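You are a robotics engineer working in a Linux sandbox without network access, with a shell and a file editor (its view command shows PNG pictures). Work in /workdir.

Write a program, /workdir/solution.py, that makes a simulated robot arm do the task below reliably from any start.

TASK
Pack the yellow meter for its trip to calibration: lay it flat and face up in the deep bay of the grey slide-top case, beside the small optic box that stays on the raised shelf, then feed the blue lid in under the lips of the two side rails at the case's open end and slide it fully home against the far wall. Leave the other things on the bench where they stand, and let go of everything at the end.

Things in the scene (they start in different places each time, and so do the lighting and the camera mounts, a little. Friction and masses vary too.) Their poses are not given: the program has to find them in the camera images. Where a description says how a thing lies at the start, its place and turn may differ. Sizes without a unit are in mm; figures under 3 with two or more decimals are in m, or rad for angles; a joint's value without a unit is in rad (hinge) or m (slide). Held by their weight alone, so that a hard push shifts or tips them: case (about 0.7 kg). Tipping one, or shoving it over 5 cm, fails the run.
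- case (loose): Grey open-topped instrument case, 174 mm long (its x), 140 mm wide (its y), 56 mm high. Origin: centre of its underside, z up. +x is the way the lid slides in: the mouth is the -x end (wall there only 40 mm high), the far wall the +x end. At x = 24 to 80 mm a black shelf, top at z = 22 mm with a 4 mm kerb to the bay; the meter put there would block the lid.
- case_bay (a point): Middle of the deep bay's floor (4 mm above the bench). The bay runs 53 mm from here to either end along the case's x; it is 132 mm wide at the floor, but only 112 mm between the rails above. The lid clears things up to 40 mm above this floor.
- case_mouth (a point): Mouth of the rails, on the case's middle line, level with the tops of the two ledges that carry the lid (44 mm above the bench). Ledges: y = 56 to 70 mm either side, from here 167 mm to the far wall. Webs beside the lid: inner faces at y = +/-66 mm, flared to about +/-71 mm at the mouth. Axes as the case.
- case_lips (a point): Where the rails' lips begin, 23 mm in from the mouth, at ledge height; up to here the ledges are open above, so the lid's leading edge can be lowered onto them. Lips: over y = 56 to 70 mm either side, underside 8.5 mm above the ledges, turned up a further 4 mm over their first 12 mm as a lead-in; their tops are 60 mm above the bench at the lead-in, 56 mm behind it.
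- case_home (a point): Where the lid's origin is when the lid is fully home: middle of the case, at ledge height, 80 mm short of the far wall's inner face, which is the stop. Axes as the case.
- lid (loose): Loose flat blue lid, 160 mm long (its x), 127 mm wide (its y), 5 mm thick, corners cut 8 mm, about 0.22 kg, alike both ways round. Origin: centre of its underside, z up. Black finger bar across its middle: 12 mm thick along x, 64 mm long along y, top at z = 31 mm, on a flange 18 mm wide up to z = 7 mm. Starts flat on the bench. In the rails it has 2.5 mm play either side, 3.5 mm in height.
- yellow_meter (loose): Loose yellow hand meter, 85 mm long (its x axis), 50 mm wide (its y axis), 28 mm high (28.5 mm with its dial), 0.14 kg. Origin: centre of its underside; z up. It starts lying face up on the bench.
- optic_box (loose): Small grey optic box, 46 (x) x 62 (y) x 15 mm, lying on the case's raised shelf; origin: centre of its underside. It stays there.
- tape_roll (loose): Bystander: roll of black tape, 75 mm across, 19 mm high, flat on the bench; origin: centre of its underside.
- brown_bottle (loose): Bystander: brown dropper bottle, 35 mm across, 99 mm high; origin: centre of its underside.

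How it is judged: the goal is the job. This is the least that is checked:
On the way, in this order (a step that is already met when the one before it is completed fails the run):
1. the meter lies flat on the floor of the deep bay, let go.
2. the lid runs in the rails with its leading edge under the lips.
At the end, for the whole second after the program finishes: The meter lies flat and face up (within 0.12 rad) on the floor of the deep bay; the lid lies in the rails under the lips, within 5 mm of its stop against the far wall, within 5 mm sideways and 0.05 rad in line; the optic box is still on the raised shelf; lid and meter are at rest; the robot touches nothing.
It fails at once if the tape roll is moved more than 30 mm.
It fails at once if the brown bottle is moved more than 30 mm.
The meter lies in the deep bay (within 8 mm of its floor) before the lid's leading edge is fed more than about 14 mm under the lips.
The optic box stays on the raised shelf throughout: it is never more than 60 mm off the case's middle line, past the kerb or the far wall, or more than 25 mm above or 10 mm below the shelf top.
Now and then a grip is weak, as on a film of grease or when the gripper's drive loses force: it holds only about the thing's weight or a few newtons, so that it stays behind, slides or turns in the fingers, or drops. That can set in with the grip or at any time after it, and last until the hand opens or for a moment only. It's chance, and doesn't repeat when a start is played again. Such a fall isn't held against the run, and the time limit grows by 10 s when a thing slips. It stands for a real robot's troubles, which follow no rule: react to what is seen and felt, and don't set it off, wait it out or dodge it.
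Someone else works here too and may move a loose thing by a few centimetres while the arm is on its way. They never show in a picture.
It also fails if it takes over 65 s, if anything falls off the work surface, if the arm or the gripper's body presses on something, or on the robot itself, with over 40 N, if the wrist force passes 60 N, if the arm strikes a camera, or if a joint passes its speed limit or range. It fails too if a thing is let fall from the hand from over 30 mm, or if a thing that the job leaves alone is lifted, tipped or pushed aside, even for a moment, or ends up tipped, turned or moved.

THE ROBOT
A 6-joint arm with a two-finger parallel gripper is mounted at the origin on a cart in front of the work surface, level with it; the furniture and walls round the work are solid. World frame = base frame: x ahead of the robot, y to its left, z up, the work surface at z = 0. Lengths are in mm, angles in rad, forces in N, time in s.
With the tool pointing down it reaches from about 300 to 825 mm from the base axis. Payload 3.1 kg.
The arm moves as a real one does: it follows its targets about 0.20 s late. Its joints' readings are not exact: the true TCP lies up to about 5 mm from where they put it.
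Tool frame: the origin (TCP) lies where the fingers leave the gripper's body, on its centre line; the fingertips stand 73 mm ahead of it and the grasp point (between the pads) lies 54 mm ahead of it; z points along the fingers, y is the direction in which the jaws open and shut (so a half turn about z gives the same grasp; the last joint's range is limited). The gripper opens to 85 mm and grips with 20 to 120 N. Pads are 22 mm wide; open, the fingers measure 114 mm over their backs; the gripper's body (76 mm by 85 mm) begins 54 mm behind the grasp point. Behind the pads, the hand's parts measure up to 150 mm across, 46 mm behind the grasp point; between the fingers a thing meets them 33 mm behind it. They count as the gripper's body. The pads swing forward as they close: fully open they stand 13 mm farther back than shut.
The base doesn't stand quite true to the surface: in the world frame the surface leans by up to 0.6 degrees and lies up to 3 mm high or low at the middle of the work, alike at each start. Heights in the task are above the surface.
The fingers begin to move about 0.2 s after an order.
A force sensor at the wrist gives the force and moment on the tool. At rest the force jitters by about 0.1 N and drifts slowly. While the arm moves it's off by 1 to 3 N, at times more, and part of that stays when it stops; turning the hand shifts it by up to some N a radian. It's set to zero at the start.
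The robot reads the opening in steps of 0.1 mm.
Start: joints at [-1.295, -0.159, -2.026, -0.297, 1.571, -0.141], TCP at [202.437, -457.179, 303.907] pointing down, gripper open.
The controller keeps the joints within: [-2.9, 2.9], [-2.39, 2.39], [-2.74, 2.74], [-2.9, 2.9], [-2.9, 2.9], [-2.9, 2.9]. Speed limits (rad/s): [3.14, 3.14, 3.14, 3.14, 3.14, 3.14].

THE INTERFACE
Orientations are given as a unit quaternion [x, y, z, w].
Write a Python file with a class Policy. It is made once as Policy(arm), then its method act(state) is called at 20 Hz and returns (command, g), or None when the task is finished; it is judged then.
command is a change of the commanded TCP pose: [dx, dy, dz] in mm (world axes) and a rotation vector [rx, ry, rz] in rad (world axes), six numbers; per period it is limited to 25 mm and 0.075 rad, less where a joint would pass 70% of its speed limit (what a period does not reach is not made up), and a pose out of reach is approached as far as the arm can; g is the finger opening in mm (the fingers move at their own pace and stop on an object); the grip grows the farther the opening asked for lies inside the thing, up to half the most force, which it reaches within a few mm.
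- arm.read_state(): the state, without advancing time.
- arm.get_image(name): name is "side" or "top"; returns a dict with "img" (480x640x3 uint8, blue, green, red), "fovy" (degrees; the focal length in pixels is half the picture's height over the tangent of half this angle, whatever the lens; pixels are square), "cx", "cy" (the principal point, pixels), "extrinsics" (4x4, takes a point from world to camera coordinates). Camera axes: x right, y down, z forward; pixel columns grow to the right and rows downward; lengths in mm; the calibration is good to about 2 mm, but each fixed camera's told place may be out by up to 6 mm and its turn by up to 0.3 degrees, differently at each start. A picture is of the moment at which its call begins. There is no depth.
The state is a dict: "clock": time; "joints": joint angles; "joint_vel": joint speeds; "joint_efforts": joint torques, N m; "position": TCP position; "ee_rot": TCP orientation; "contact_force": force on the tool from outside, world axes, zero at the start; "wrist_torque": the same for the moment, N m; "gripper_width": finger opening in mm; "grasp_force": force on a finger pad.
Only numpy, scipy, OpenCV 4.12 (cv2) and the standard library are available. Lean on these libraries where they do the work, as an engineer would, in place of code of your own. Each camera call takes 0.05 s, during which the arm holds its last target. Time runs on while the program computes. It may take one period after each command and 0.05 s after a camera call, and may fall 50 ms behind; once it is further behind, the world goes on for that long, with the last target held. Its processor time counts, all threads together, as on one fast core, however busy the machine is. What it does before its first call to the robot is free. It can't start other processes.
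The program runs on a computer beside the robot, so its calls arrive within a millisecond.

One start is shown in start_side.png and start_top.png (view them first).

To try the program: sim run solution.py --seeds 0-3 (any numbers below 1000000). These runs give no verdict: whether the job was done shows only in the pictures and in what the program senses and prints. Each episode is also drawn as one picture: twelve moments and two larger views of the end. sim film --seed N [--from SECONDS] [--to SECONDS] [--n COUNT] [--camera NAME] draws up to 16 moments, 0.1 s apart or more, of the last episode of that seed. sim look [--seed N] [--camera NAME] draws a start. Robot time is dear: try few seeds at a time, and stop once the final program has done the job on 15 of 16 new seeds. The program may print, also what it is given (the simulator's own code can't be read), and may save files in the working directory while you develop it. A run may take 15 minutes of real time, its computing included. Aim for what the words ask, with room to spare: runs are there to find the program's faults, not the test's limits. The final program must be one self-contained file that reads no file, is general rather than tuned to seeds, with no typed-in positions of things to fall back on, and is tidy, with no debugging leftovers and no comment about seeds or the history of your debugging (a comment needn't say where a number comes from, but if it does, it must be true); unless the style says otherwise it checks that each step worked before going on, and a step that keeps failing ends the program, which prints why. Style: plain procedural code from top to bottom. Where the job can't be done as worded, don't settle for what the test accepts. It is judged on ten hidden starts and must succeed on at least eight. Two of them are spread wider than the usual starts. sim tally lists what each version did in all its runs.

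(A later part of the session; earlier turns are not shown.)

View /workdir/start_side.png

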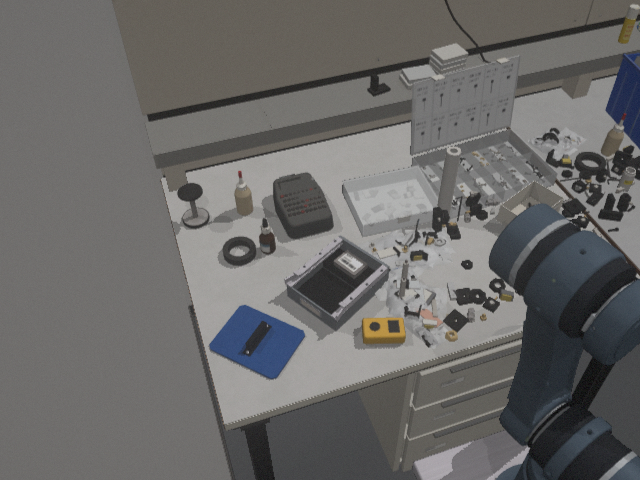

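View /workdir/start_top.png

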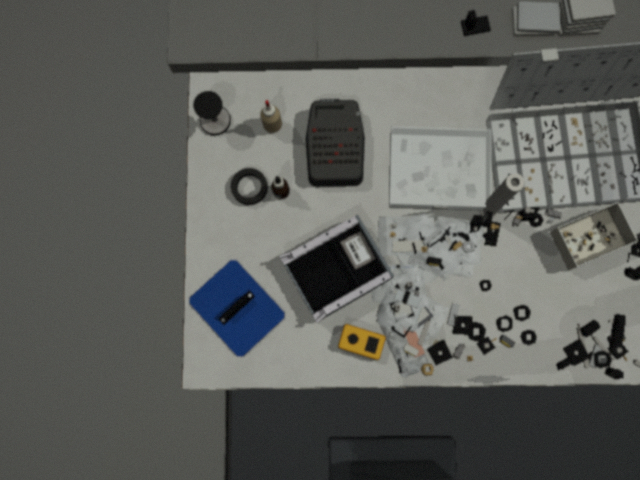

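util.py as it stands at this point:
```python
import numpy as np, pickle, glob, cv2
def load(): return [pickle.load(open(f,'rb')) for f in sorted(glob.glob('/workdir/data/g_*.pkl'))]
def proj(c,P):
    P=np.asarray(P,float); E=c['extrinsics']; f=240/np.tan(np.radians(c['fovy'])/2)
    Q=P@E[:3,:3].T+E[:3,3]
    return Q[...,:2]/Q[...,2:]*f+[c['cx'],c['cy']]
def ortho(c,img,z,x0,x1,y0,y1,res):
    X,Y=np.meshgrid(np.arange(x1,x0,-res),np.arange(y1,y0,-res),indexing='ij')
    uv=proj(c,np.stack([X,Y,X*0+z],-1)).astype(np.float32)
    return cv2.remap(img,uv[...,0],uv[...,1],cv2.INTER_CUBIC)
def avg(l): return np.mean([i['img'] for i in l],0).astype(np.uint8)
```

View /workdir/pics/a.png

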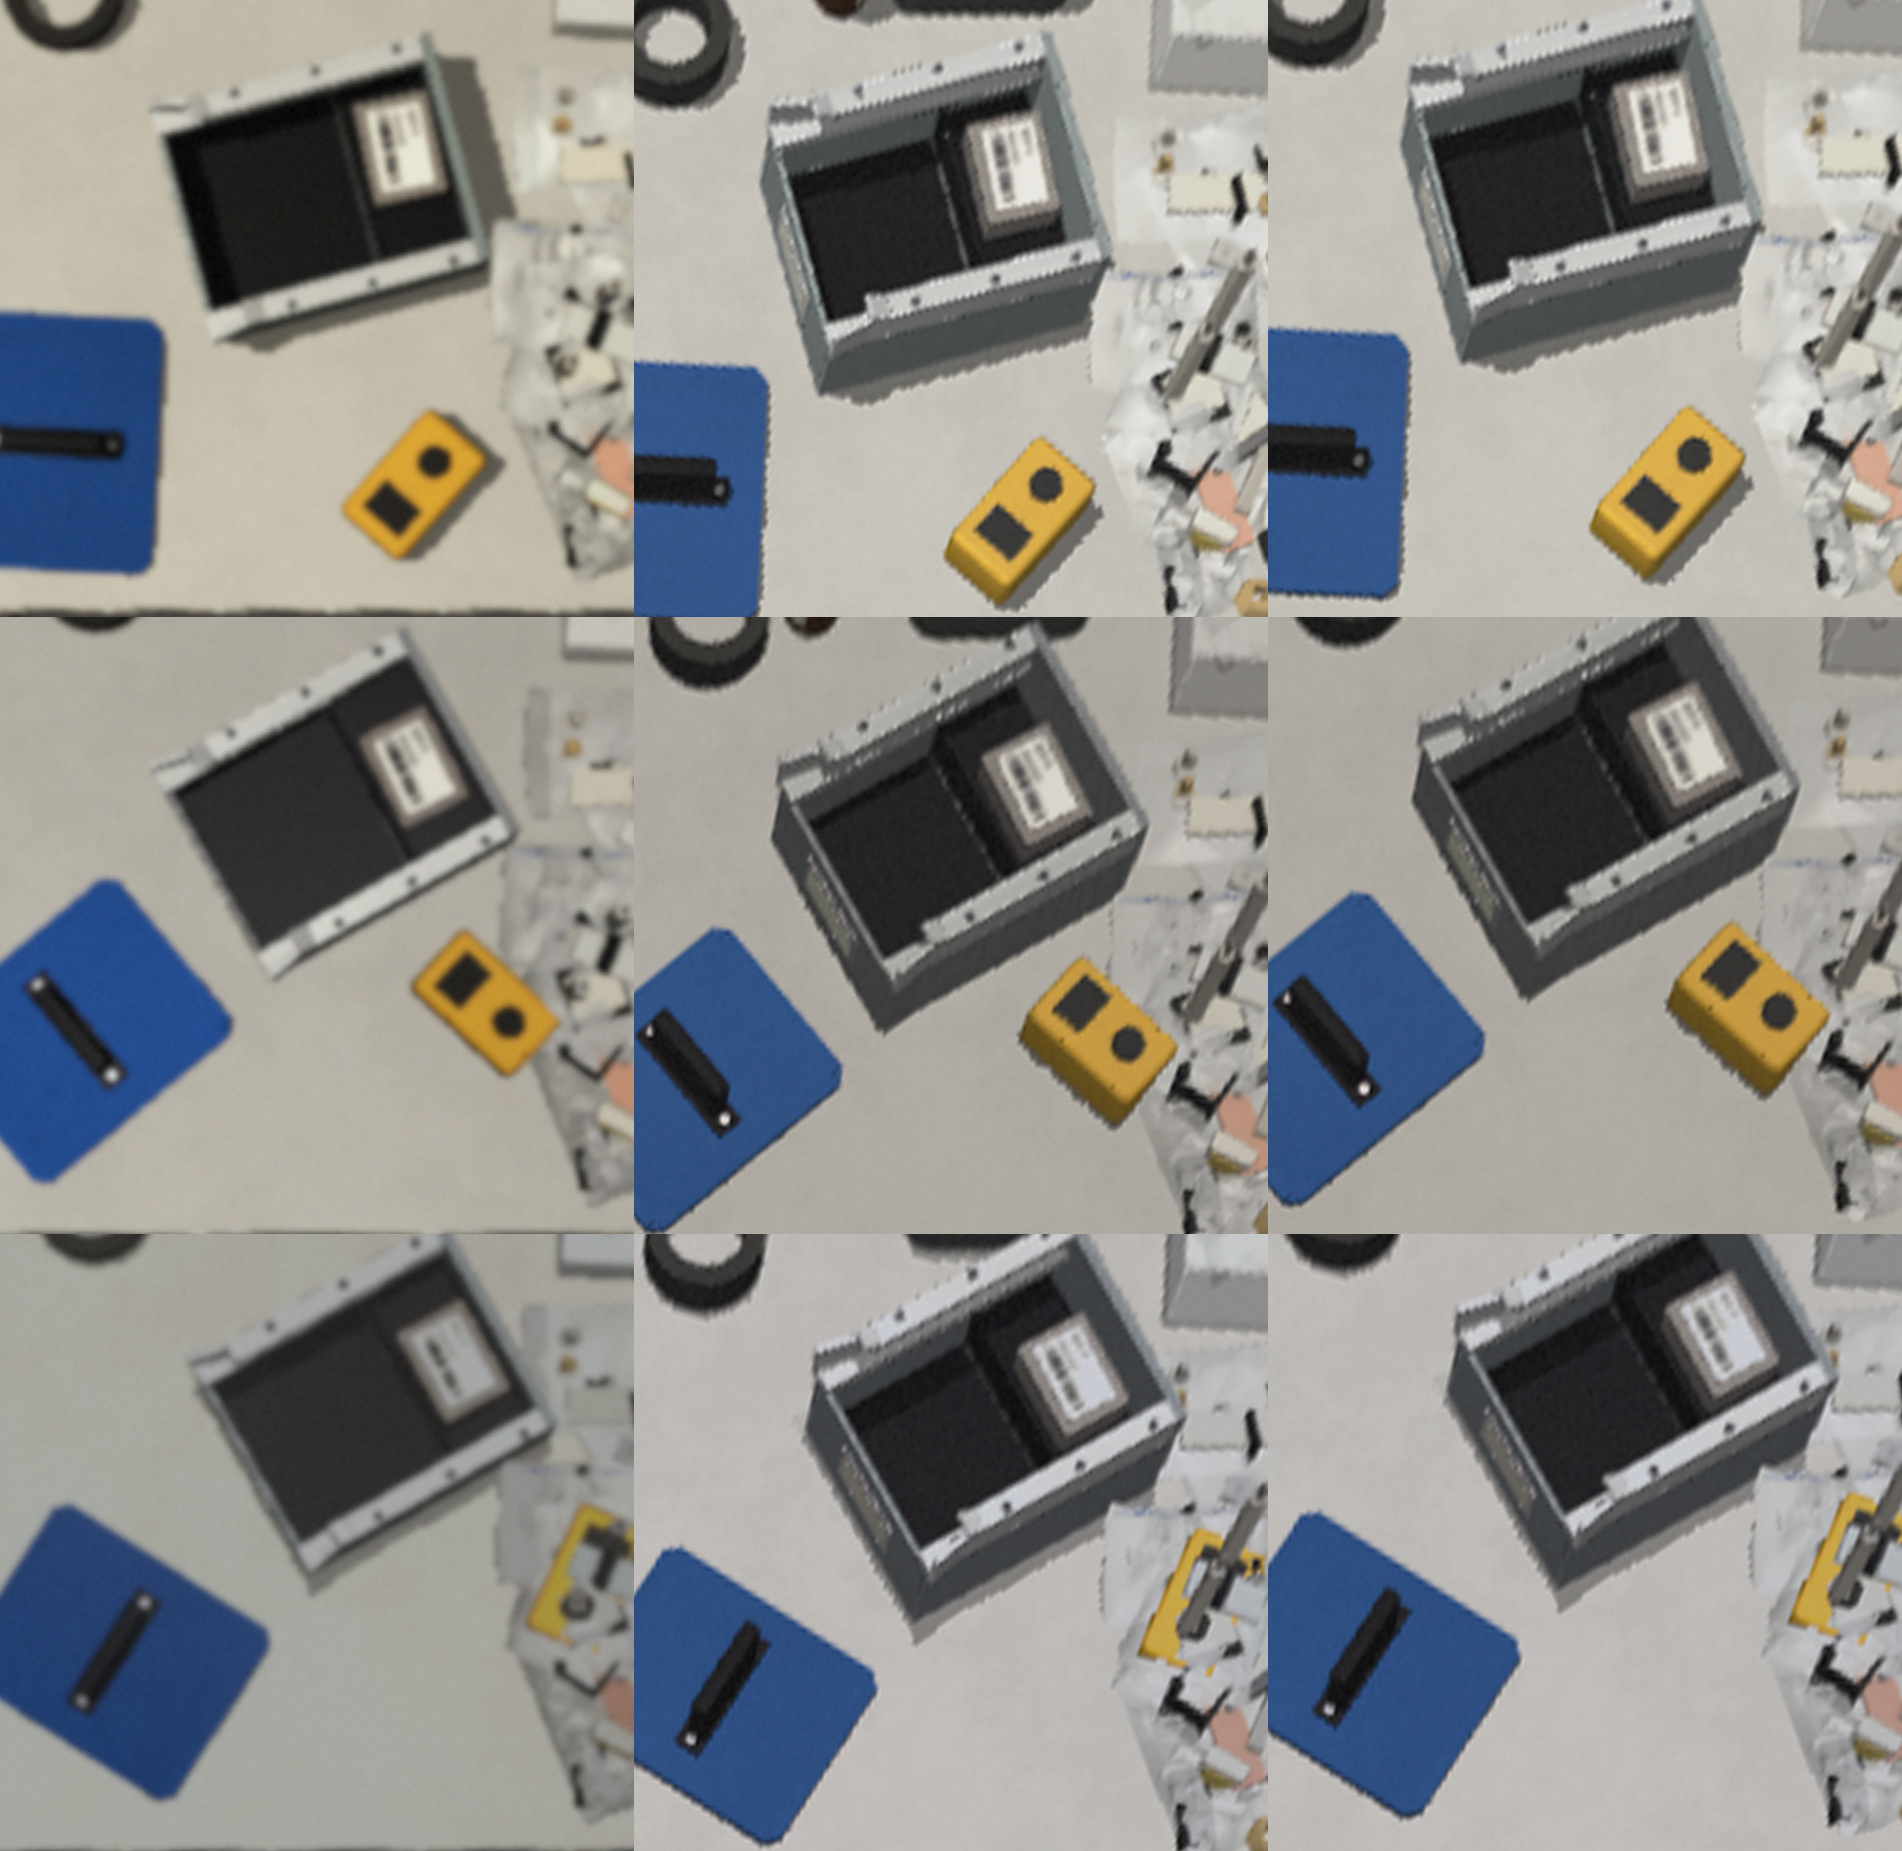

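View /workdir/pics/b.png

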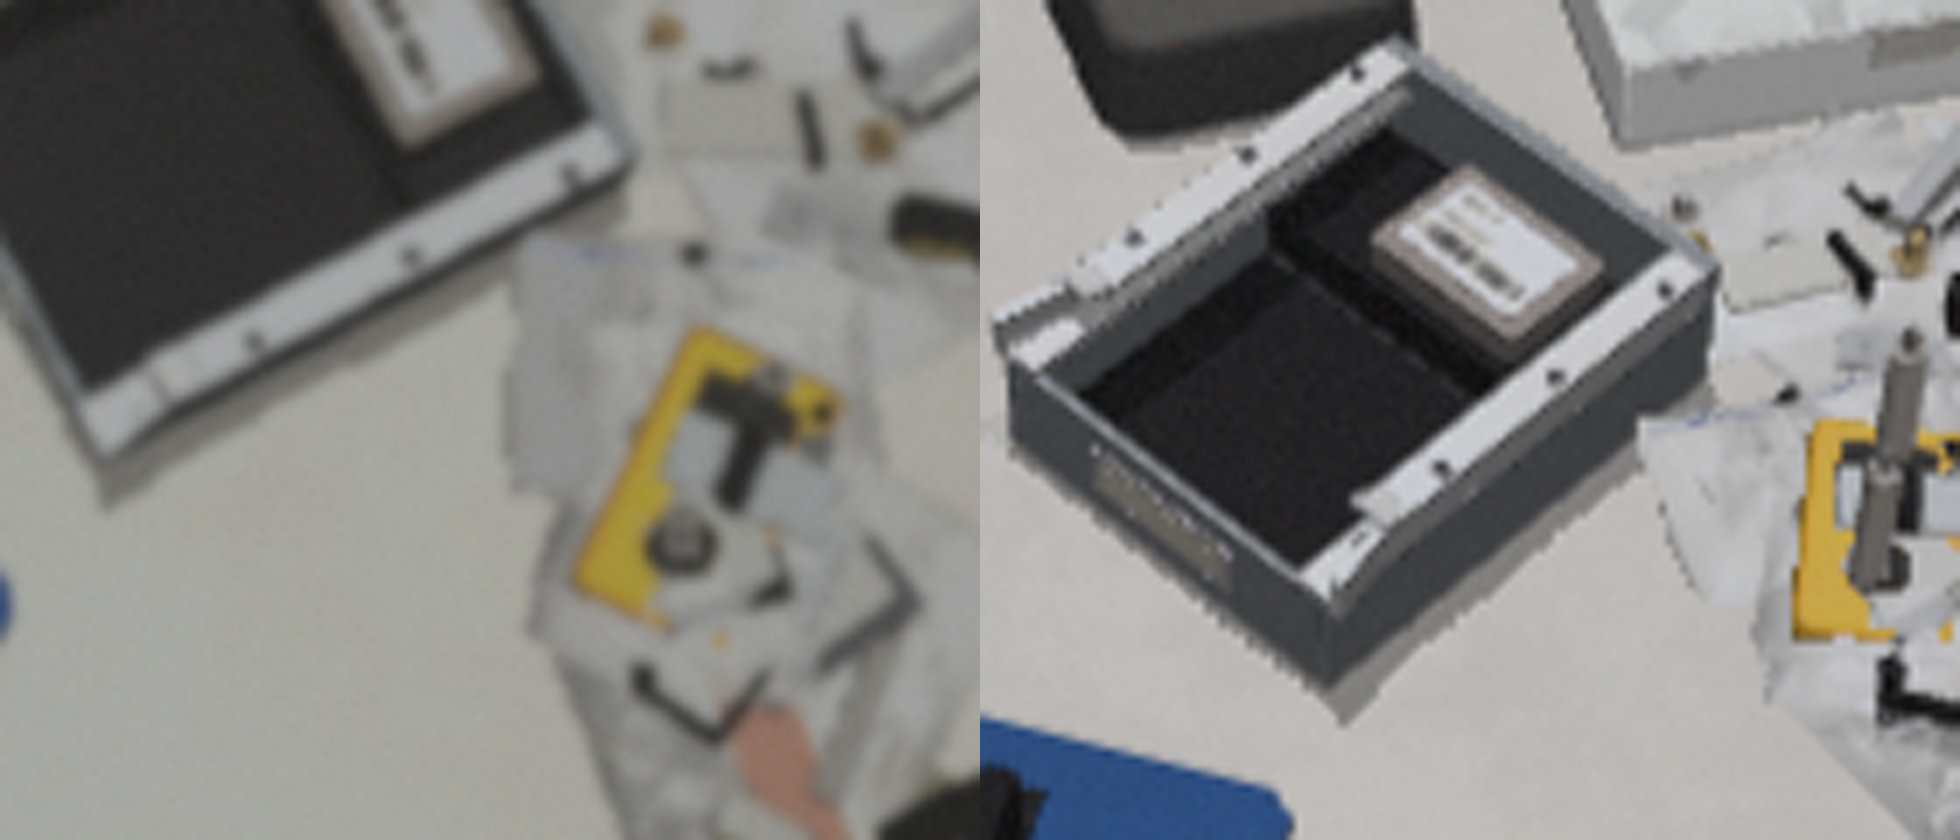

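```bash
cd /workdir; cat > vis.py <<'E'
import cv2
import numpy as np
from scipy.optimize import least_squares
from scipy.spatial.transform import Rotation

cv2.setNumThreads(1)

# ---------------------------------------------------------------- poses (4x4, mm)

def pose(x=0.0, y=0.0, z=0.0, yaw=0.0):
    c, s = np.cos(yaw), np.sin(yaw)
    return np.array([[c, -s, 0, x], [s, c, 0, y], [0, 0, 1, z], [0, 0, 0, 1.0]])


def apply(T, points):
    return np.asarray(points, float) @ T[:3, :3].T + T[:3, 3]


def nudged(T, step):
    """T shifted by step[:3] and turned about its own origin by the rotation vector step[3:]."""
    out = T.copy()
    out[:3, 3] += step[:3]
    out[:3, :3] = Rotation.from_rotvec(step[3:]).as_matrix() @ T[:3, :3]
    return out


def yaw_of(T):
    return np.arctan2(T[1, 0], T[0, 0])


def tilt_of(T):
    return np.arccos(np.clip(T[2, 2], -1, 1))


def wrap(angle, period=2 * np.pi):
    return (angle + period / 2) % period - period / 2

# ---------------------------------------------------------------- pictures

def make_view(shot, shift):
    """A picture as white-balanced feature maps, with its camera moved by shift."""
    img = shot["img"].astype(np.float32)
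    sample = img[120:400:4, 160:520:4].reshape(-1, 3)
    level = sample.sum(1)
    white = np.median(sample[level > np.percentile(level, 65)], axis=0)
    b, g, r = (c / w for c, w in zip(cv2.split(img), white))
    E = shot["extrinsics"] @ pose(*-np.asarray(shift))
    f = img.shape[0] / 2 / np.tan(np.radians(shot["fovy"]) / 2)
    K = np.array([[f, 0, shot["cx"]], [0, f, shot["cy"]], [0, 0, 1]])
    return {"P": K @ E[:3], "eye": np.linalg.inv(E)[:3, 3], "grey": (b + g + r) / 3,
            "blue": 2.2 * np.maximum(b - np.maximum(r, g), 0), "yellow": 1.6 * np.maximum(np.minimum(r, g) - b, 0)}


def project(view, points):
    q = points @ view["P"][:, :3].T + view["P"][:, 3]
    return q[..., :2] / q[..., 2:]


def sample(image, uv):
    return cv2.remap(image, np.atleast_2d(uv[..., 0]).astype(np.float32), np.atleast_2d(uv[..., 1]).astype(np.float32),
                     cv2.INTER_LINEAR, borderMode=cv2.BORDER_REPLICATE)

# ---------------------------------------------------------------- edge models
# A model gives, for an eye point in the thing's own frame, the edges seen from there as pairs
# of end points. Seen from the eye, the brighter (or more coloured) side lies left of each edge.

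def ring(points):
    return list(zip(points, np.roll(points, -1, axis=0)))


def cut_rectangle(hx, hy, cut, z):
    quarter = np.array([[hx, hy - cut], [hx - cut, hy]])
    xy = np.vstack([quarter, quarter[::-1] * [-1, 1], -quarter, quarter[::-1] * [1, -1]])
    return np.c_[xy, np.full(8, z)]


def outline(vertices, eye):
    ahead = -eye / np.linalg.norm(eye)
    right = np.cross(ahead, [0.6, 0.8, 0.01])
    up = np.cross(right, ahead)
    rays = vertices - eye
    flat = np.c_[rays @ right, rays @ up] / (rays @ ahead)[:, None]
    return ring(vertices[cv2.convexHull((1000 * flat).astype(np.float32), returnPoints=False).ravel()])


LID_CORNERS = np.vstack([cut_rectangle(80, 63.5, 8, z) for z in (2, 5)])
BAR_CORNERS = np.vstack([cut_rectangle(9, 42, 0, 5), cut_rectangle(9, 42, 0, 7), cut_rectangle(6, 32, 0, 31)])
METER_CORNERS = np.vstack([cut_rectangle(42.5 - d, 25 - d, 2.5, z) for d, z in ((1, 0.5), (0, 3), (0, 25), (2, 28))])
DISPLAY = cut_rectangle(12, 15, 0, 28)[::-2] + [19, 0, 0]
DIAL = cut_rectangle(10, 10, 6, 28.5)[::-1] - [18, 0, 0]


def lid_edges(eye):
    return outline(LID_CORNERS, eye) + [(b, a) for a, b in outline(BAR_CORNERS, eye)]


def meter_edges(eye):
    return outline(METER_CORNERS, eye) + (ring(DISPLAY) + ring(DIAL) if eye[2] > 200 else [])


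def case_edges(eye):
    edges = []
    for s in (1, -1):
        run = []
        if s * eye[1] > 56:
            run += [((-50, s * 56, 56), (80, s * 56, 56))]
        elif s * eye[1] > -0.3 * eye[2]:
            run += [((-84, s * 56, 42), (80, s * 56, 42))]
        else:
            run += [((-50, s * 56, 56), (80, s * 56, 56))]
        if s * eye[1] > 0.15 * eye[2]:
            run += [((80, s * 70, 56), (-50, s * 70, 56)), ((-87, s * 70, 0), (87, s * 70, 0))]
        edges += [(a, b) if s > 0 else (b, a) for a, b in run]
    if eye[0] < -0.3 * eye[2]:
        edges += [((-87, -70, 0), (-87, 70, 0))]
    edges += [((-83, -54, 40), (-83, 54, 40)), ((80, 54, 56), (80, -54, 56))]
    return edges


LID = {"edges": lid_edges, "feature": "blue", "height": 5}
METER = {"edges": meter_edges, "feature": "yellow", "height": 24}
CASE = {"edges": case_edges, "feature": "grey", "height": 48}


def edge_points(model, T, view, spacing=4.0):
    """Points along the model's edges in its own frame, and the edges' directions there."""
    points, directions = [], []
    for a, b in np.array(model["edges"](apply(np.linalg.inv(T), view["eye"])), float):
        length = np.linalg.norm(b - a)
        n = int(length / spacing)
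        if n:
            points.append(a + np.outer((np.arange(n) + 0.5) / n, b - a))
            directions.append(np.tile((b - a) / length, (n, 1)))
    return np.vstack(points), np.vstack(directions)


def search(model, views, centre, reach, yaws, cell=3.0):
    """Best level pose within reach of centre, by correlating edge directions in views rectified to the bench."""
    pad = int(135 / cell)
    z = centre[2] + model["height"]
    xs, ys = (centre[k] + cell * np.arange(-int(reach[k] / cell) - pad, int(reach[k] / cell) + pad + 1) for k in (0, 1))
    grid = np.stack([*np.meshgrid(xs, ys), np.full((len(ys), len(xs)), z)], -1)
    slopes = []
    for view in views:
        flat = cv2.GaussianBlur(sample(view[model["feature"]], project(view, grid)), (0, 0), 1.0)
        slope = np.dstack(np.gradient(flat)[::-1])
        slopes.append(slope / np.hypot(np.linalg.norm(slope, axis=2, keepdims=True), 0.08))
    best = (-np.inf, None)
    for yaw in yaws:
        T = pose(*centre, yaw)
        score, count = 0, 0
        for view, slope in zip(views, slopes):
            points, directions = edge_points(model, T, view)
            rays = apply(T, np.stack([points, points + directions])) - view["eye"]
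            a, b = (view["eye"] + rays * (z - view["eye"][2]) / rays[..., 2:])[..., :2]
            normals = (b - a)[:, ::-1] * [-1, 1]
            i, j = np.clip(np.rint((a - centre[:2]) / cell).astype(int) + pad, 0, 2 * pad).T
            kernel = np.zeros((2 * pad + 1, 2 * pad + 1, 2), np.float32)
            np.add.at(kernel, (j, i), normals)
            score = score + cv2.matchTemplate(slope.astype(np.float32), kernel, cv2.TM_CCORR)
            count += len(a)
        _, top, _, (i, j) = cv2.minMaxLoc(score / count)
        if top > best[0]:
            best = (top, pose(xs[i + pad], ys[j + pad], centre[2], yaw))
    return best[1]


def match_edges(model, T, view, span):
    """Model points, the picture's normals there, and the strongest edge found within span pixels of each."""
    points, directions = edge_points(model, T, view)
    uv = project(view, apply(T, points))
    along = project(view, apply(T, points + directions)) - uv
    normals = along[:, ::-1] * [1, -1] / np.linalg.norm(along, axis=1, keepdims=True)
    offsets = np.arange(-span - 1.5, span + 1.6, 0.5)
    lines = uv[:, None] + offsets[:, None] * normals[:, None]
    side = normals[:, None, ::-1] * [0.7, -0.7]
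    profile = sum(sample(view[model["feature"]], lines + k * side) for k in (-1, 0, 1)) / 3
    rise = profile[:, 4:] - profile[:, :-4]
    k = 1 + np.argmax(rise[:, 1:-1], axis=1)
    before, peak, after = (rise[np.arange(len(k)), k + d] for d in (-1, 0, 1))
    found = (peak > 0.15) & (peak >= before) & (peak >= after)
    offset = offsets[k + 2] + 0.25 * (before - after) / np.minimum(before - 2 * peak + after, -1e-6)
    return points, normals, uv + offset[:, None] * normals, offset, found


FLAT = np.array([30, 30, 0.01, 1e-4, 1e-4, 0.5])
FREE = np.array([30, 30, 30, 0.5, 0.5, 0.5])


def refine(model, views, start, freedom=FLAT, spans=(5, 3, 2, 1.5)):
    """Pose fitted to the edges (freedom: how far it may stray from start), and the share of edges that agree."""
    step = np.zeros(6)
    for span in spans:
        T = nudged(start, step)
        rows, gaps = [], []
        for view in views:
            points, normals, _, offset, found = match_edges(model, T, view, span)
            world = apply(T, points[found])
            uv = project(view, world)
            pull = np.stack([((project(view, world + e) - uv) * normals[found]).sum(1) for e in np.eye(3)], 1)
            rows.append(np.c_[pull, np.cross(world - T[:3, 3], pull)])
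            gaps.append(offset[found])
        A, gap = np.vstack(rows) * freedom, np.concatenate(gaps)
        at = step / freedom
        fit = least_squares(lambda u: np.r_[A @ (u - at) - gap, u], at, lambda u: np.vstack([A, np.eye(6)]),
                            loss="cauchy", f_scale=span / 4, max_nfev=15, x_scale="jac")
        step = fit.x * freedom
    T = nudged(start, step)
    return T, [agreement(model, T, view) for view in views]


def agreement(model, T, view):
    *_, offset, found = match_edges(model, T, view, 2)
    return np.mean(found & (np.abs(offset) < 1))
E
cat > tv.py <<'E'
from util import load
from vis import *
import time
def draw(shot,view,items,box,s=5):
    x0,y0,x1,y1=box
    im=cv2.resize(shot['img'][y0:y1,x0:x1],None,fx=s,fy=s,interpolation=cv2.INTER_CUBIC)
    for m,T in items:
        p,n,hit,off,f=match_edges(m,T,view,2)
        for q,ok in zip(project(view,apply(T,p)),f&(abs(off)<1)):
            cv2.circle(im,tuple(np.rint((q-[x0,y0]+.5)*s-.5).astype(int)),1,(0,255,0) if ok else (0,0,255),-1)
    return im
if __name__=='__main__':
  rows=[]
  for i,d in enumerate(load()):
    V=[make_view(d[k][0],[0,0,0]) for k in('top','side')]
    it=[[],[]]
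    for nm,m,per in(('case',CASE,2),('lid',LID,1),('meter',METER,2)):
        t=time.process_time()
        T=search(m,V[:1],np.array([560,0,0.]),(270,520),np.arange(0,per*np.pi,0.1),4.)
        t1=time.process_time()
        a,sa=refine(m,V[:1],T)
        b=search(m,V[1:],a[:3,3],(25,25),[yaw_of(a)])
        b,sb=refine(m,V[1:],b)
        print(i,nm,a[:2,3].round(1),round(yaw_of(a),3),'d',(b-a)[:2,3].round(1),round(yaw_of(b)-yaw_of(a),3),np.round(sa+sb,2),'t %.2f %.2f'%(t1-t,time.process_time()-t1))
        it[0].append((m,a));it[1].append((m,b))
    if i in(1,5): rows.append(np.hstack([draw(d['top'][0],V[0],it[0],(180,190,410,390),4),draw(d['side'][0],V[1],it[1],(200,200,430,400),4)]))
  cv2.imwrite('pics/a.png',np.vstack(rows))
E
OMP_NUM_THREADS=1 python3 tv.py
```

View /workdir/pics/a.png

```text
0 case [568.7 228. ] -0.875 d [  2.4 -11.3] -0.002 [0.99 0.89] t 0.30 0.02
0 lid [434.9 325.9] 0.565 d [  3.4 -10.7] 0.005 [0.97 0.95] t 0.15 0.02
0 meter [402.9 169.6] -0.256 d [  4.  -11.4] -0.013 [0.93 0.99] t 0.29 0.02
1 case [590.6 188.7] -1.304 d [0.7 6.3] 0.003 [0.8  0.83] t 0.28 0.02
1 lid [437.6 353.4] 3.09 d [1.3 6. ] 0.004 [1.   0.93] t 0.15 0.02
1 meter [411.4 130.5] 2.423 d [1.4 7. ] 0.022 [0.83 0.93] t 0.30 0.02
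2 case [591.3 179. ] -1.053 d [2.7 1.1] -0.004 [0.98 1.  ] t 0.27 0.01
2 lid [455.1 340.6] 2.26 d [3.1 2.4] -0.001 [1.   0.95] t 0.15 0.02
2 meter [471.9  85.9] 0.862 d [3.6 1.7] -0.004 [0.64 0.85] t 0.29 0.02
3 case [614.2 238.3] 1.795 d [-11.7  -0.3] 0.002 [0.79 0.79] t 0.27 0.02
3 lid [417.3 273.5] 1.48 d [-10.8   4.1] 0.006 [1.   0.95] t 0.15 0.02
3 meter [497.9 123.1] -1.227 d [-11.    5.8] -0.024 [0.81 0.88] t 0.30 0.02
4 case [591.2 171. ] -1.31 d [ 1.5 -0.2] 0.003 [0.95 0.92] t 0.26 0.01
4 lid [437.3 317.4] 0.459 d [ 0.7 -1.5] 0.01 [0.99 0.96] t 0.15 0.02
4 meter [455.6  85.4] -1.956 d [ 3.  -0.6] 0.015 [0.66 0.8 ] t 0.30 0.02
5 case [605.4 155. ] -1.053 d [5.2 3.4] -0.004 [0.96 0.87] t 0.27 0.01
5 lid [453.  317.3] 1.003 d [5.6 4.5] -0.004 [1.   0.96] t 0.15 0.02
5 meter [494.1  21.9] -0.431 d [6.2 4.8] -0.025 [0.37 0.49] t 0.29 0.02
6 case [589.2 204. ] -1.208 d [2.  1.4] 0.003 [1.   0.88] t 0.26 0.02
6 lid [442.3 339.9] 0.416 d [0.7 1.2] 0.003 [1.   0.94] t 0.15 0.02
6 meter [411.8 128.9] -0.712 d [1.4 0.4] -0.001 [0.72 0.82] t 0.29 0.02
7 case [593.3 242.2] -1.232 d [-1.9  4. ] 0.001 [0.94 1.  ] t 0.27 0.01
7 lid [466.8 356.3] 0.443 d [-1.8  3.9] 0.002 [0.98 0.95] t 0.15 0.02
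7 meter [442.6 135.6] 1.612 d [-1.6  3.7] -0.032 [0.75 0.94] t 0.28 0.02
```

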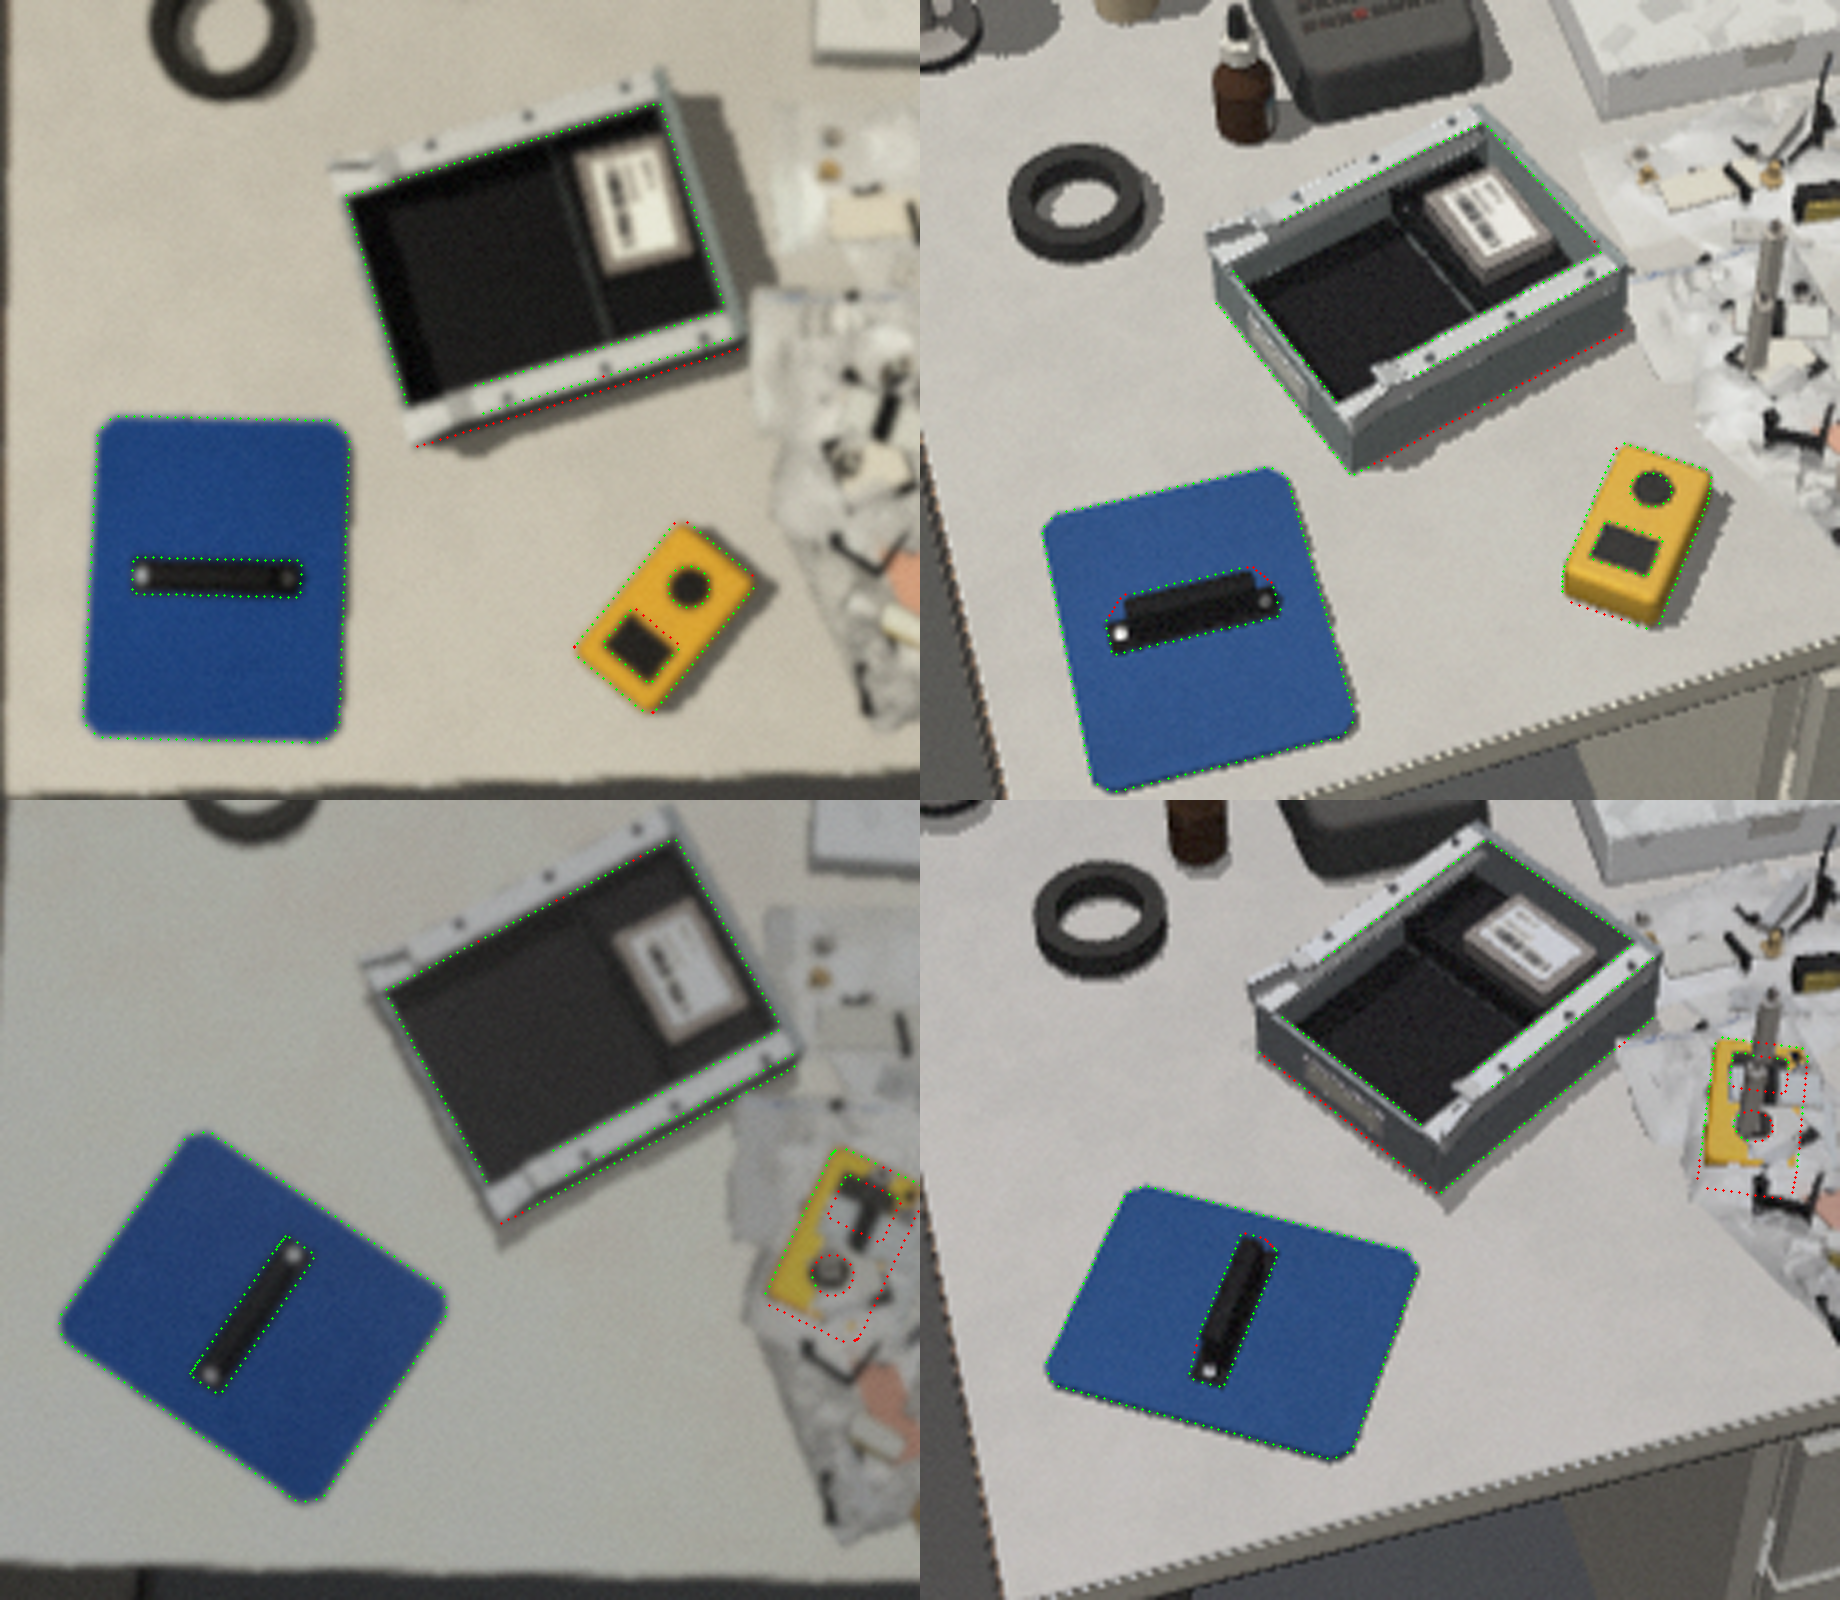

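```bash
cd /workdir; cat > tm.py <<'E'
from util import load
from vis import *
acc=[];acl=[];acs=[]
for i,d in enumerate(load()):
    if i in(5,3): continue
    V=[make_view(d[k][0],[0,0,0]) for k in('top','side')]
    for m,per,ac,z,R in((METER,2,acc,28,50),(CASE,2,acs,56,100)):
      T=search(m,V[:1],np.array([560,0,0.]),(270,520),np.arange(0,per*np.pi,0.1),4.)
      o=[]
      for v,k in zip(V,('top','side')):
        b=search(m,[v],T[:3,3],(25,25),[yaw_of(T)]); b,_=refine(m,[v],b)
        g=np.arange(-R,R,R/400); G=np.stack([*np.meshgrid(g,g),np.full((800,800),z)],-1)
        im=sample(d[k][0]['img'],project(v,apply(b,G))).astype(float); im[::80,::4]=255; im[::4,::80]=255
        o.append(im)
      ac.append(np.hstack(o))
cv2.imwrite('pics/a.png',np.vstack([np.mean(acc,0),np.mean(acs,0)]).astype(np.uint8))
E
python3 tm.py
cat vis.py > ex1.py; cat >> ex1.py <<'E'
import pickle
def down(yaw): return Rotation.from_euler('z',yaw)*Rotation.from_euler('x',np.pi)
class Policy:
    def __init__(s,arm):
        s.arm=arm; s.g=s.run(); s.log=[]; s.shots=[]; s.w=85
    def act(s,st):
        s.st=st
        c=next(s.g,None)
        if c is None:
            pickle.dump((s.log,s.shots),open('/workdir/data/ex1.pkl','wb')); return None
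        s.p=s.p+c[:3]; s.R=Rotation.from_rotvec(c[3:])*s.R
        s.log.append(dict(st,cmd=s.p.copy(),cq=s.R.as_quat(),w=s.w))
        return c,s.w
    def move(s,p,R=None,v=350,hold=0):
        R=R or s.R
        d=np.r_[np.array(p)-s.p,(R*s.R.inv()).as_rotvec()]
        n=int(max(1.57*np.linalg.norm(d[:3])/v,1.57*np.linalg.norm(d[3:])/1.2,0.4)*20)
        for k in np.diff((1-np.cos(np.linspace(0,np.pi,n+1)))/2): yield d*k
        for _ in range(hold): yield np.zeros(6)
    def wait(s,n):
        for _ in range(n): yield np.zeros(6)
    def snap(s,name):
        print(name,round(s.st['clock'],2),s.st['position'].round(1),s.p.round(1),s.st['contact_force'].round(1),s.st['gripper_width'],s.st['grasp_force'],s.st['joints'].round(2))
        s.shots.append((name,s.st,s.arm.get_image('top'),s.arm.get_image('side')))
    def touch(s,v=15,F=4):
        f0=s.st['contact_force'][2]
        for _ in range(100):
            if s.st['contact_force'][2]-f0>F: break
            yield np.array([0,0,-v/20,0,0,0])
        print('touch',s.st['clock'],s.st['position'],s.p,s.st['contact_force'])
        yield np.array([0,0,v/20*3,0,0,0])
        yield from s.wait(8)
    def run(s):
        s.p=s.st['position'].copy(); s.R=Rotation.from_quat(s.st['ee_rot'])
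        s.snap('start')
        V=[make_view(x,[0,0,0]) for x in s.shots[0][2:]]
        P=[]
        for m,per in((CASE,2),(LID,1),(METER,2)):
            T=search(m,V[:1],np.array([560,0,0.]),(270,520),np.arange(0,per*np.pi,0.1),4.)
            P.append(refine(m,V,T)[0]); print(P[-1][:3,3],yaw_of(P[-1]))
        C,L,M=P
        ym=wrap(yaw_of(M),np.pi)
        yield from s.move([450,-100,260],down(ym/2))
        yield from s.move([*M[:2,3],160],down(ym),hold=10); s.snap('over meter')
        yield from s.move([*M[:2,3],110],hold=10); s.snap('near meter')
        yield from s.move([*M[:2,3],85],hold=10)
        yield from s.touch(); s.snap('touched')
        yield from s.move(s.p+[0,0,18],hold=4)
        s.w=40; yield from s.wait(20); s.snap('gripped')
        yield from s.move(s.p+[0,0,75],hold=10); s.snap('lifted')
        yc=ym+wrap(yaw_of(C)+np.pi/2-ym,np.pi)
        B=apply(C,[-30,0,0])
        yield from s.move([*B[:2],s.p[2]],down(yc),hold=10); s.snap('over bay')
        yield from s.move(s.p-[0,0,62],v=80,hold=6); s.snap('in bay')
        yield from s.touch(); s.w=60; yield from s.wait(14); s.snap('released')
        yield from s.move(s.p+[0,0,90],hold=4)
        yl=wrap(yaw_of(L)+np.pi/2-yc,np.pi)+yc
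        yield from s.move([*L[:2,3],160],down(yl),hold=10); s.snap('over lid')
        yield from s.move([*L[:2,3],92],hold=10); s.snap('near lid')
        yield from s.touch(); s.snap('touched')
        yield from s.move(s.p+[0,0,10],hold=4)
        s.w=0; yield from s.wait(20); s.snap('gripped')
        yield from s.move(s.p+[0,0,70],hold=10); s.snap('lifted')
        yc=yl+wrap(yaw_of(C)+np.pi/2-yl,np.pi)
        B=apply(C,[-155,0,0])
        yield from s.move([*B[:2],s.p[2]],down(yc),hold=10); s.snap('over mouth')
        yield from s.move(s.p-[0,0,18],hold=10); s.snap('near mouth')
        yield from s.touch(8,2); s.snap('touched')
        yield from s.move(s.p+[0,0,2],hold=10)
        f0=s.st['contact_force']
        for k in range(80):
            if np.linalg.norm(s.st['contact_force']-f0)>12: break
            yield np.r_[C[:3,0]*2,0,0,0]
        yield from s.wait(10); s.snap('fed')
        s.w=40; yield from s.wait(14)
        yield from s.move(s.p+[0,0,90],hold=4); s.snap('end')
E
sim run ex1.py --seeds 1
```

View /workdir/pics/a.png

```text
seed 1: ran (40.43 s, 0.83 s of it while the program computed)
  peaks (forces smoothed over 0.04 s; joint_speed as a share of its limit): {'wrist_N': 50.34, 'joint_speed': 0.37}
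  printed:
    start 0.0 [ 202.3 -456.2  299.4] [ 202.3 -456.2  299.4] [0. 0. 0.] 85.40999999999998 0.0 [-1.3  -0.15 -2.03 -0.29  1.57 -0.14]
    [ 5.64599298e+02  2.24650705e+02 -3.50730709e-05] -0.8776620125706059
    [ 4.34102859e+02  3.25444504e+02 -2.08758818e-04] 0.5637614345344261
    [ 4.03073066e+02  1.69686669e+02 -5.21958036e-06] -0.2592834968031924
    over meter 4.68 [403.5 168.6 165. ] [403.1 169.7 160. ] [1.8 3.4 0.1] 85.02 0.0 [ 0.24 -0.1  -2.44 -0.78  1.56  0.5 ]
    near meter 5.68 [403.3 168.7 114.9] [403.1 169.7 110. ] [1.6 3.5 0.2] 85.02 0.0 [ 0.24  0.08 -2.48 -1.    1.56  0.5 ]
    touch 8.9333 [402.48388938 168.51091185  58.58674388] [403.07306621 169.68666894  51.25      ] [-12.73170901   0.88074528  20.38479774]
    touched 9.38 [402.4 168.7  58.4] [403.1 169.7  53.5] [-29.4  -4.6  38.8] 85.02 19.260582933202386 [ 0.24  0.33 -2.49 -1.26  1.56  0.5 ]
    gripped 11.08 [403.7 168.1  76.4] [403.1 169.7  71.5] [0.9 2.6 4.4] 48.74999999999999 66.18478775024414 [ 0.24  0.25 -2.49 -1.18  1.56  0.5 ]
    lifted 12.08 [402.5 168.4 149.6] [403.1 169.7 146.5] [ 1.8  3.3 -1.8] 48.74999999999999 65.5882179737091 [ 0.24 -0.05 -2.46 -0.84  1.56  0.5 ]
    over bay 13.88 [545.5 246.6 151.3] [545.4 247.7 146.5] [-0.1  6.9 -1.5] 48.74999999999999 65.59206247329712 [ 0.31  0.37 -1.94 -0.76  1.57 -0.39]
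    in bay 15.48 [545.6 246.8  89.4] [545.4 247.7  84.5] [-0.   6.9 -1.4] 48.74999999999999 65.59116125106812 [ 0.31  0.52 -1.97 -0.93  1.57 -0.39]
    touch 16.4833 [546.06349482 247.10005501  79.43168426] [545.43075671 247.72811891  71.        ] [-1.78758558  6.17911729  5.954543  ]
    released 17.63 [545.6 247.1  77.9] [545.4 247.7  73.3] [0.  7.1 0.4] 60.059999999999995 0.0 [ 0.31  0.55 -1.97 -0.96  1.57 -0.39]
    over lid 20.68 [434.5 324.4 164.6] [434.1 325.4 160. ] [-5.7  6.4  0.3] 60.059999999999995 0.0 [ 0.51  0.2  -2.12 -0.75  1.58 -1.63]
    near lid 21.68 [434.4 324.8  97.7] [434.1 325.4  92. ] [-5.7  6.6  0.4] 60.059999999999995 0.0 [ 0.51  0.38 -2.15 -0.96  1.58 -1.63]
    touch 23.6833 [434.1154098  324.69158217  70.8504271 ] [434.1028593  325.44450363  63.5       ] [-7.83331739  5.60284035  6.14638742]
    touched 24.13 [434.7 325.   70.9] [434.1 325.4  65.7] [-7.8  5.5  9.1] 60.059999999999995 4.424037686549127 [ 0.51  0.46 -2.15 -1.05  1.58 -1.63]
    gripped 25.83 [434.1 324.7  80.4] [434.1 325.4  75.7] [-5.6  6.7  1.7] 10.66 61.349873542785645 [ 0.51  0.43 -2.16 -1.02  1.58 -1.63]
    lifted 26.83 [433.4 324.  148.6] [434.1 325.4 145.8] [-6.   6.6 -2.6] 10.66 60.6524384021759 [ 0.51  0.24 -2.13 -0.79  1.58 -1.63]
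    over mouth 29.28 [465.9 342.7 150.7] [465.6 343.9 145.8] [-0.1  7.  -2.6] 10.66 60.59234261512756 [ 0.51  0.32 -2.01 -0.78  1.57 -0.18]
    near mouth 30.28 [465.9 343.1 132.6] [465.6 343.9 127.8] [ 0.   7.  -2.4] 10.66 60.61107516288757 [ 0.51  0.37 -2.02 -0.83  1.57 -0.18]
    touch 31.6833 [466.10371483 342.75013903 123.81939634] [465.56183434 343.88400921 117.35      ] [-0.49186034  7.1273187  -0.30561947]
    touched 32.13 [466.1 342.8 123.4] [465.6 343.9 118.5] [-0.1  6.   2.1] 10.66 61.245070695877075 [ 0.51  0.39 -2.03 -0.86  1.57 -0.18]
    fed 37.63 [567.9 219.9 125. ] [567.8 220.8 120.6] [ 0.9  8.4 -2.5] 10.66 60.63753962516785 [ 0.25  0.45 -1.92 -0.82  1.57 -0.44]
    end 39.03 [569.3 218.6 205.8] [567.8 220.8 210.6] [-0.5  7.6  0.8] 40.04 0.0 [ 0.25  0.29 -1.86 -0.59  1.57 -0.44]
seed 1 drawn, picture: /workdir/pics/film_9_1.png
1 run
```

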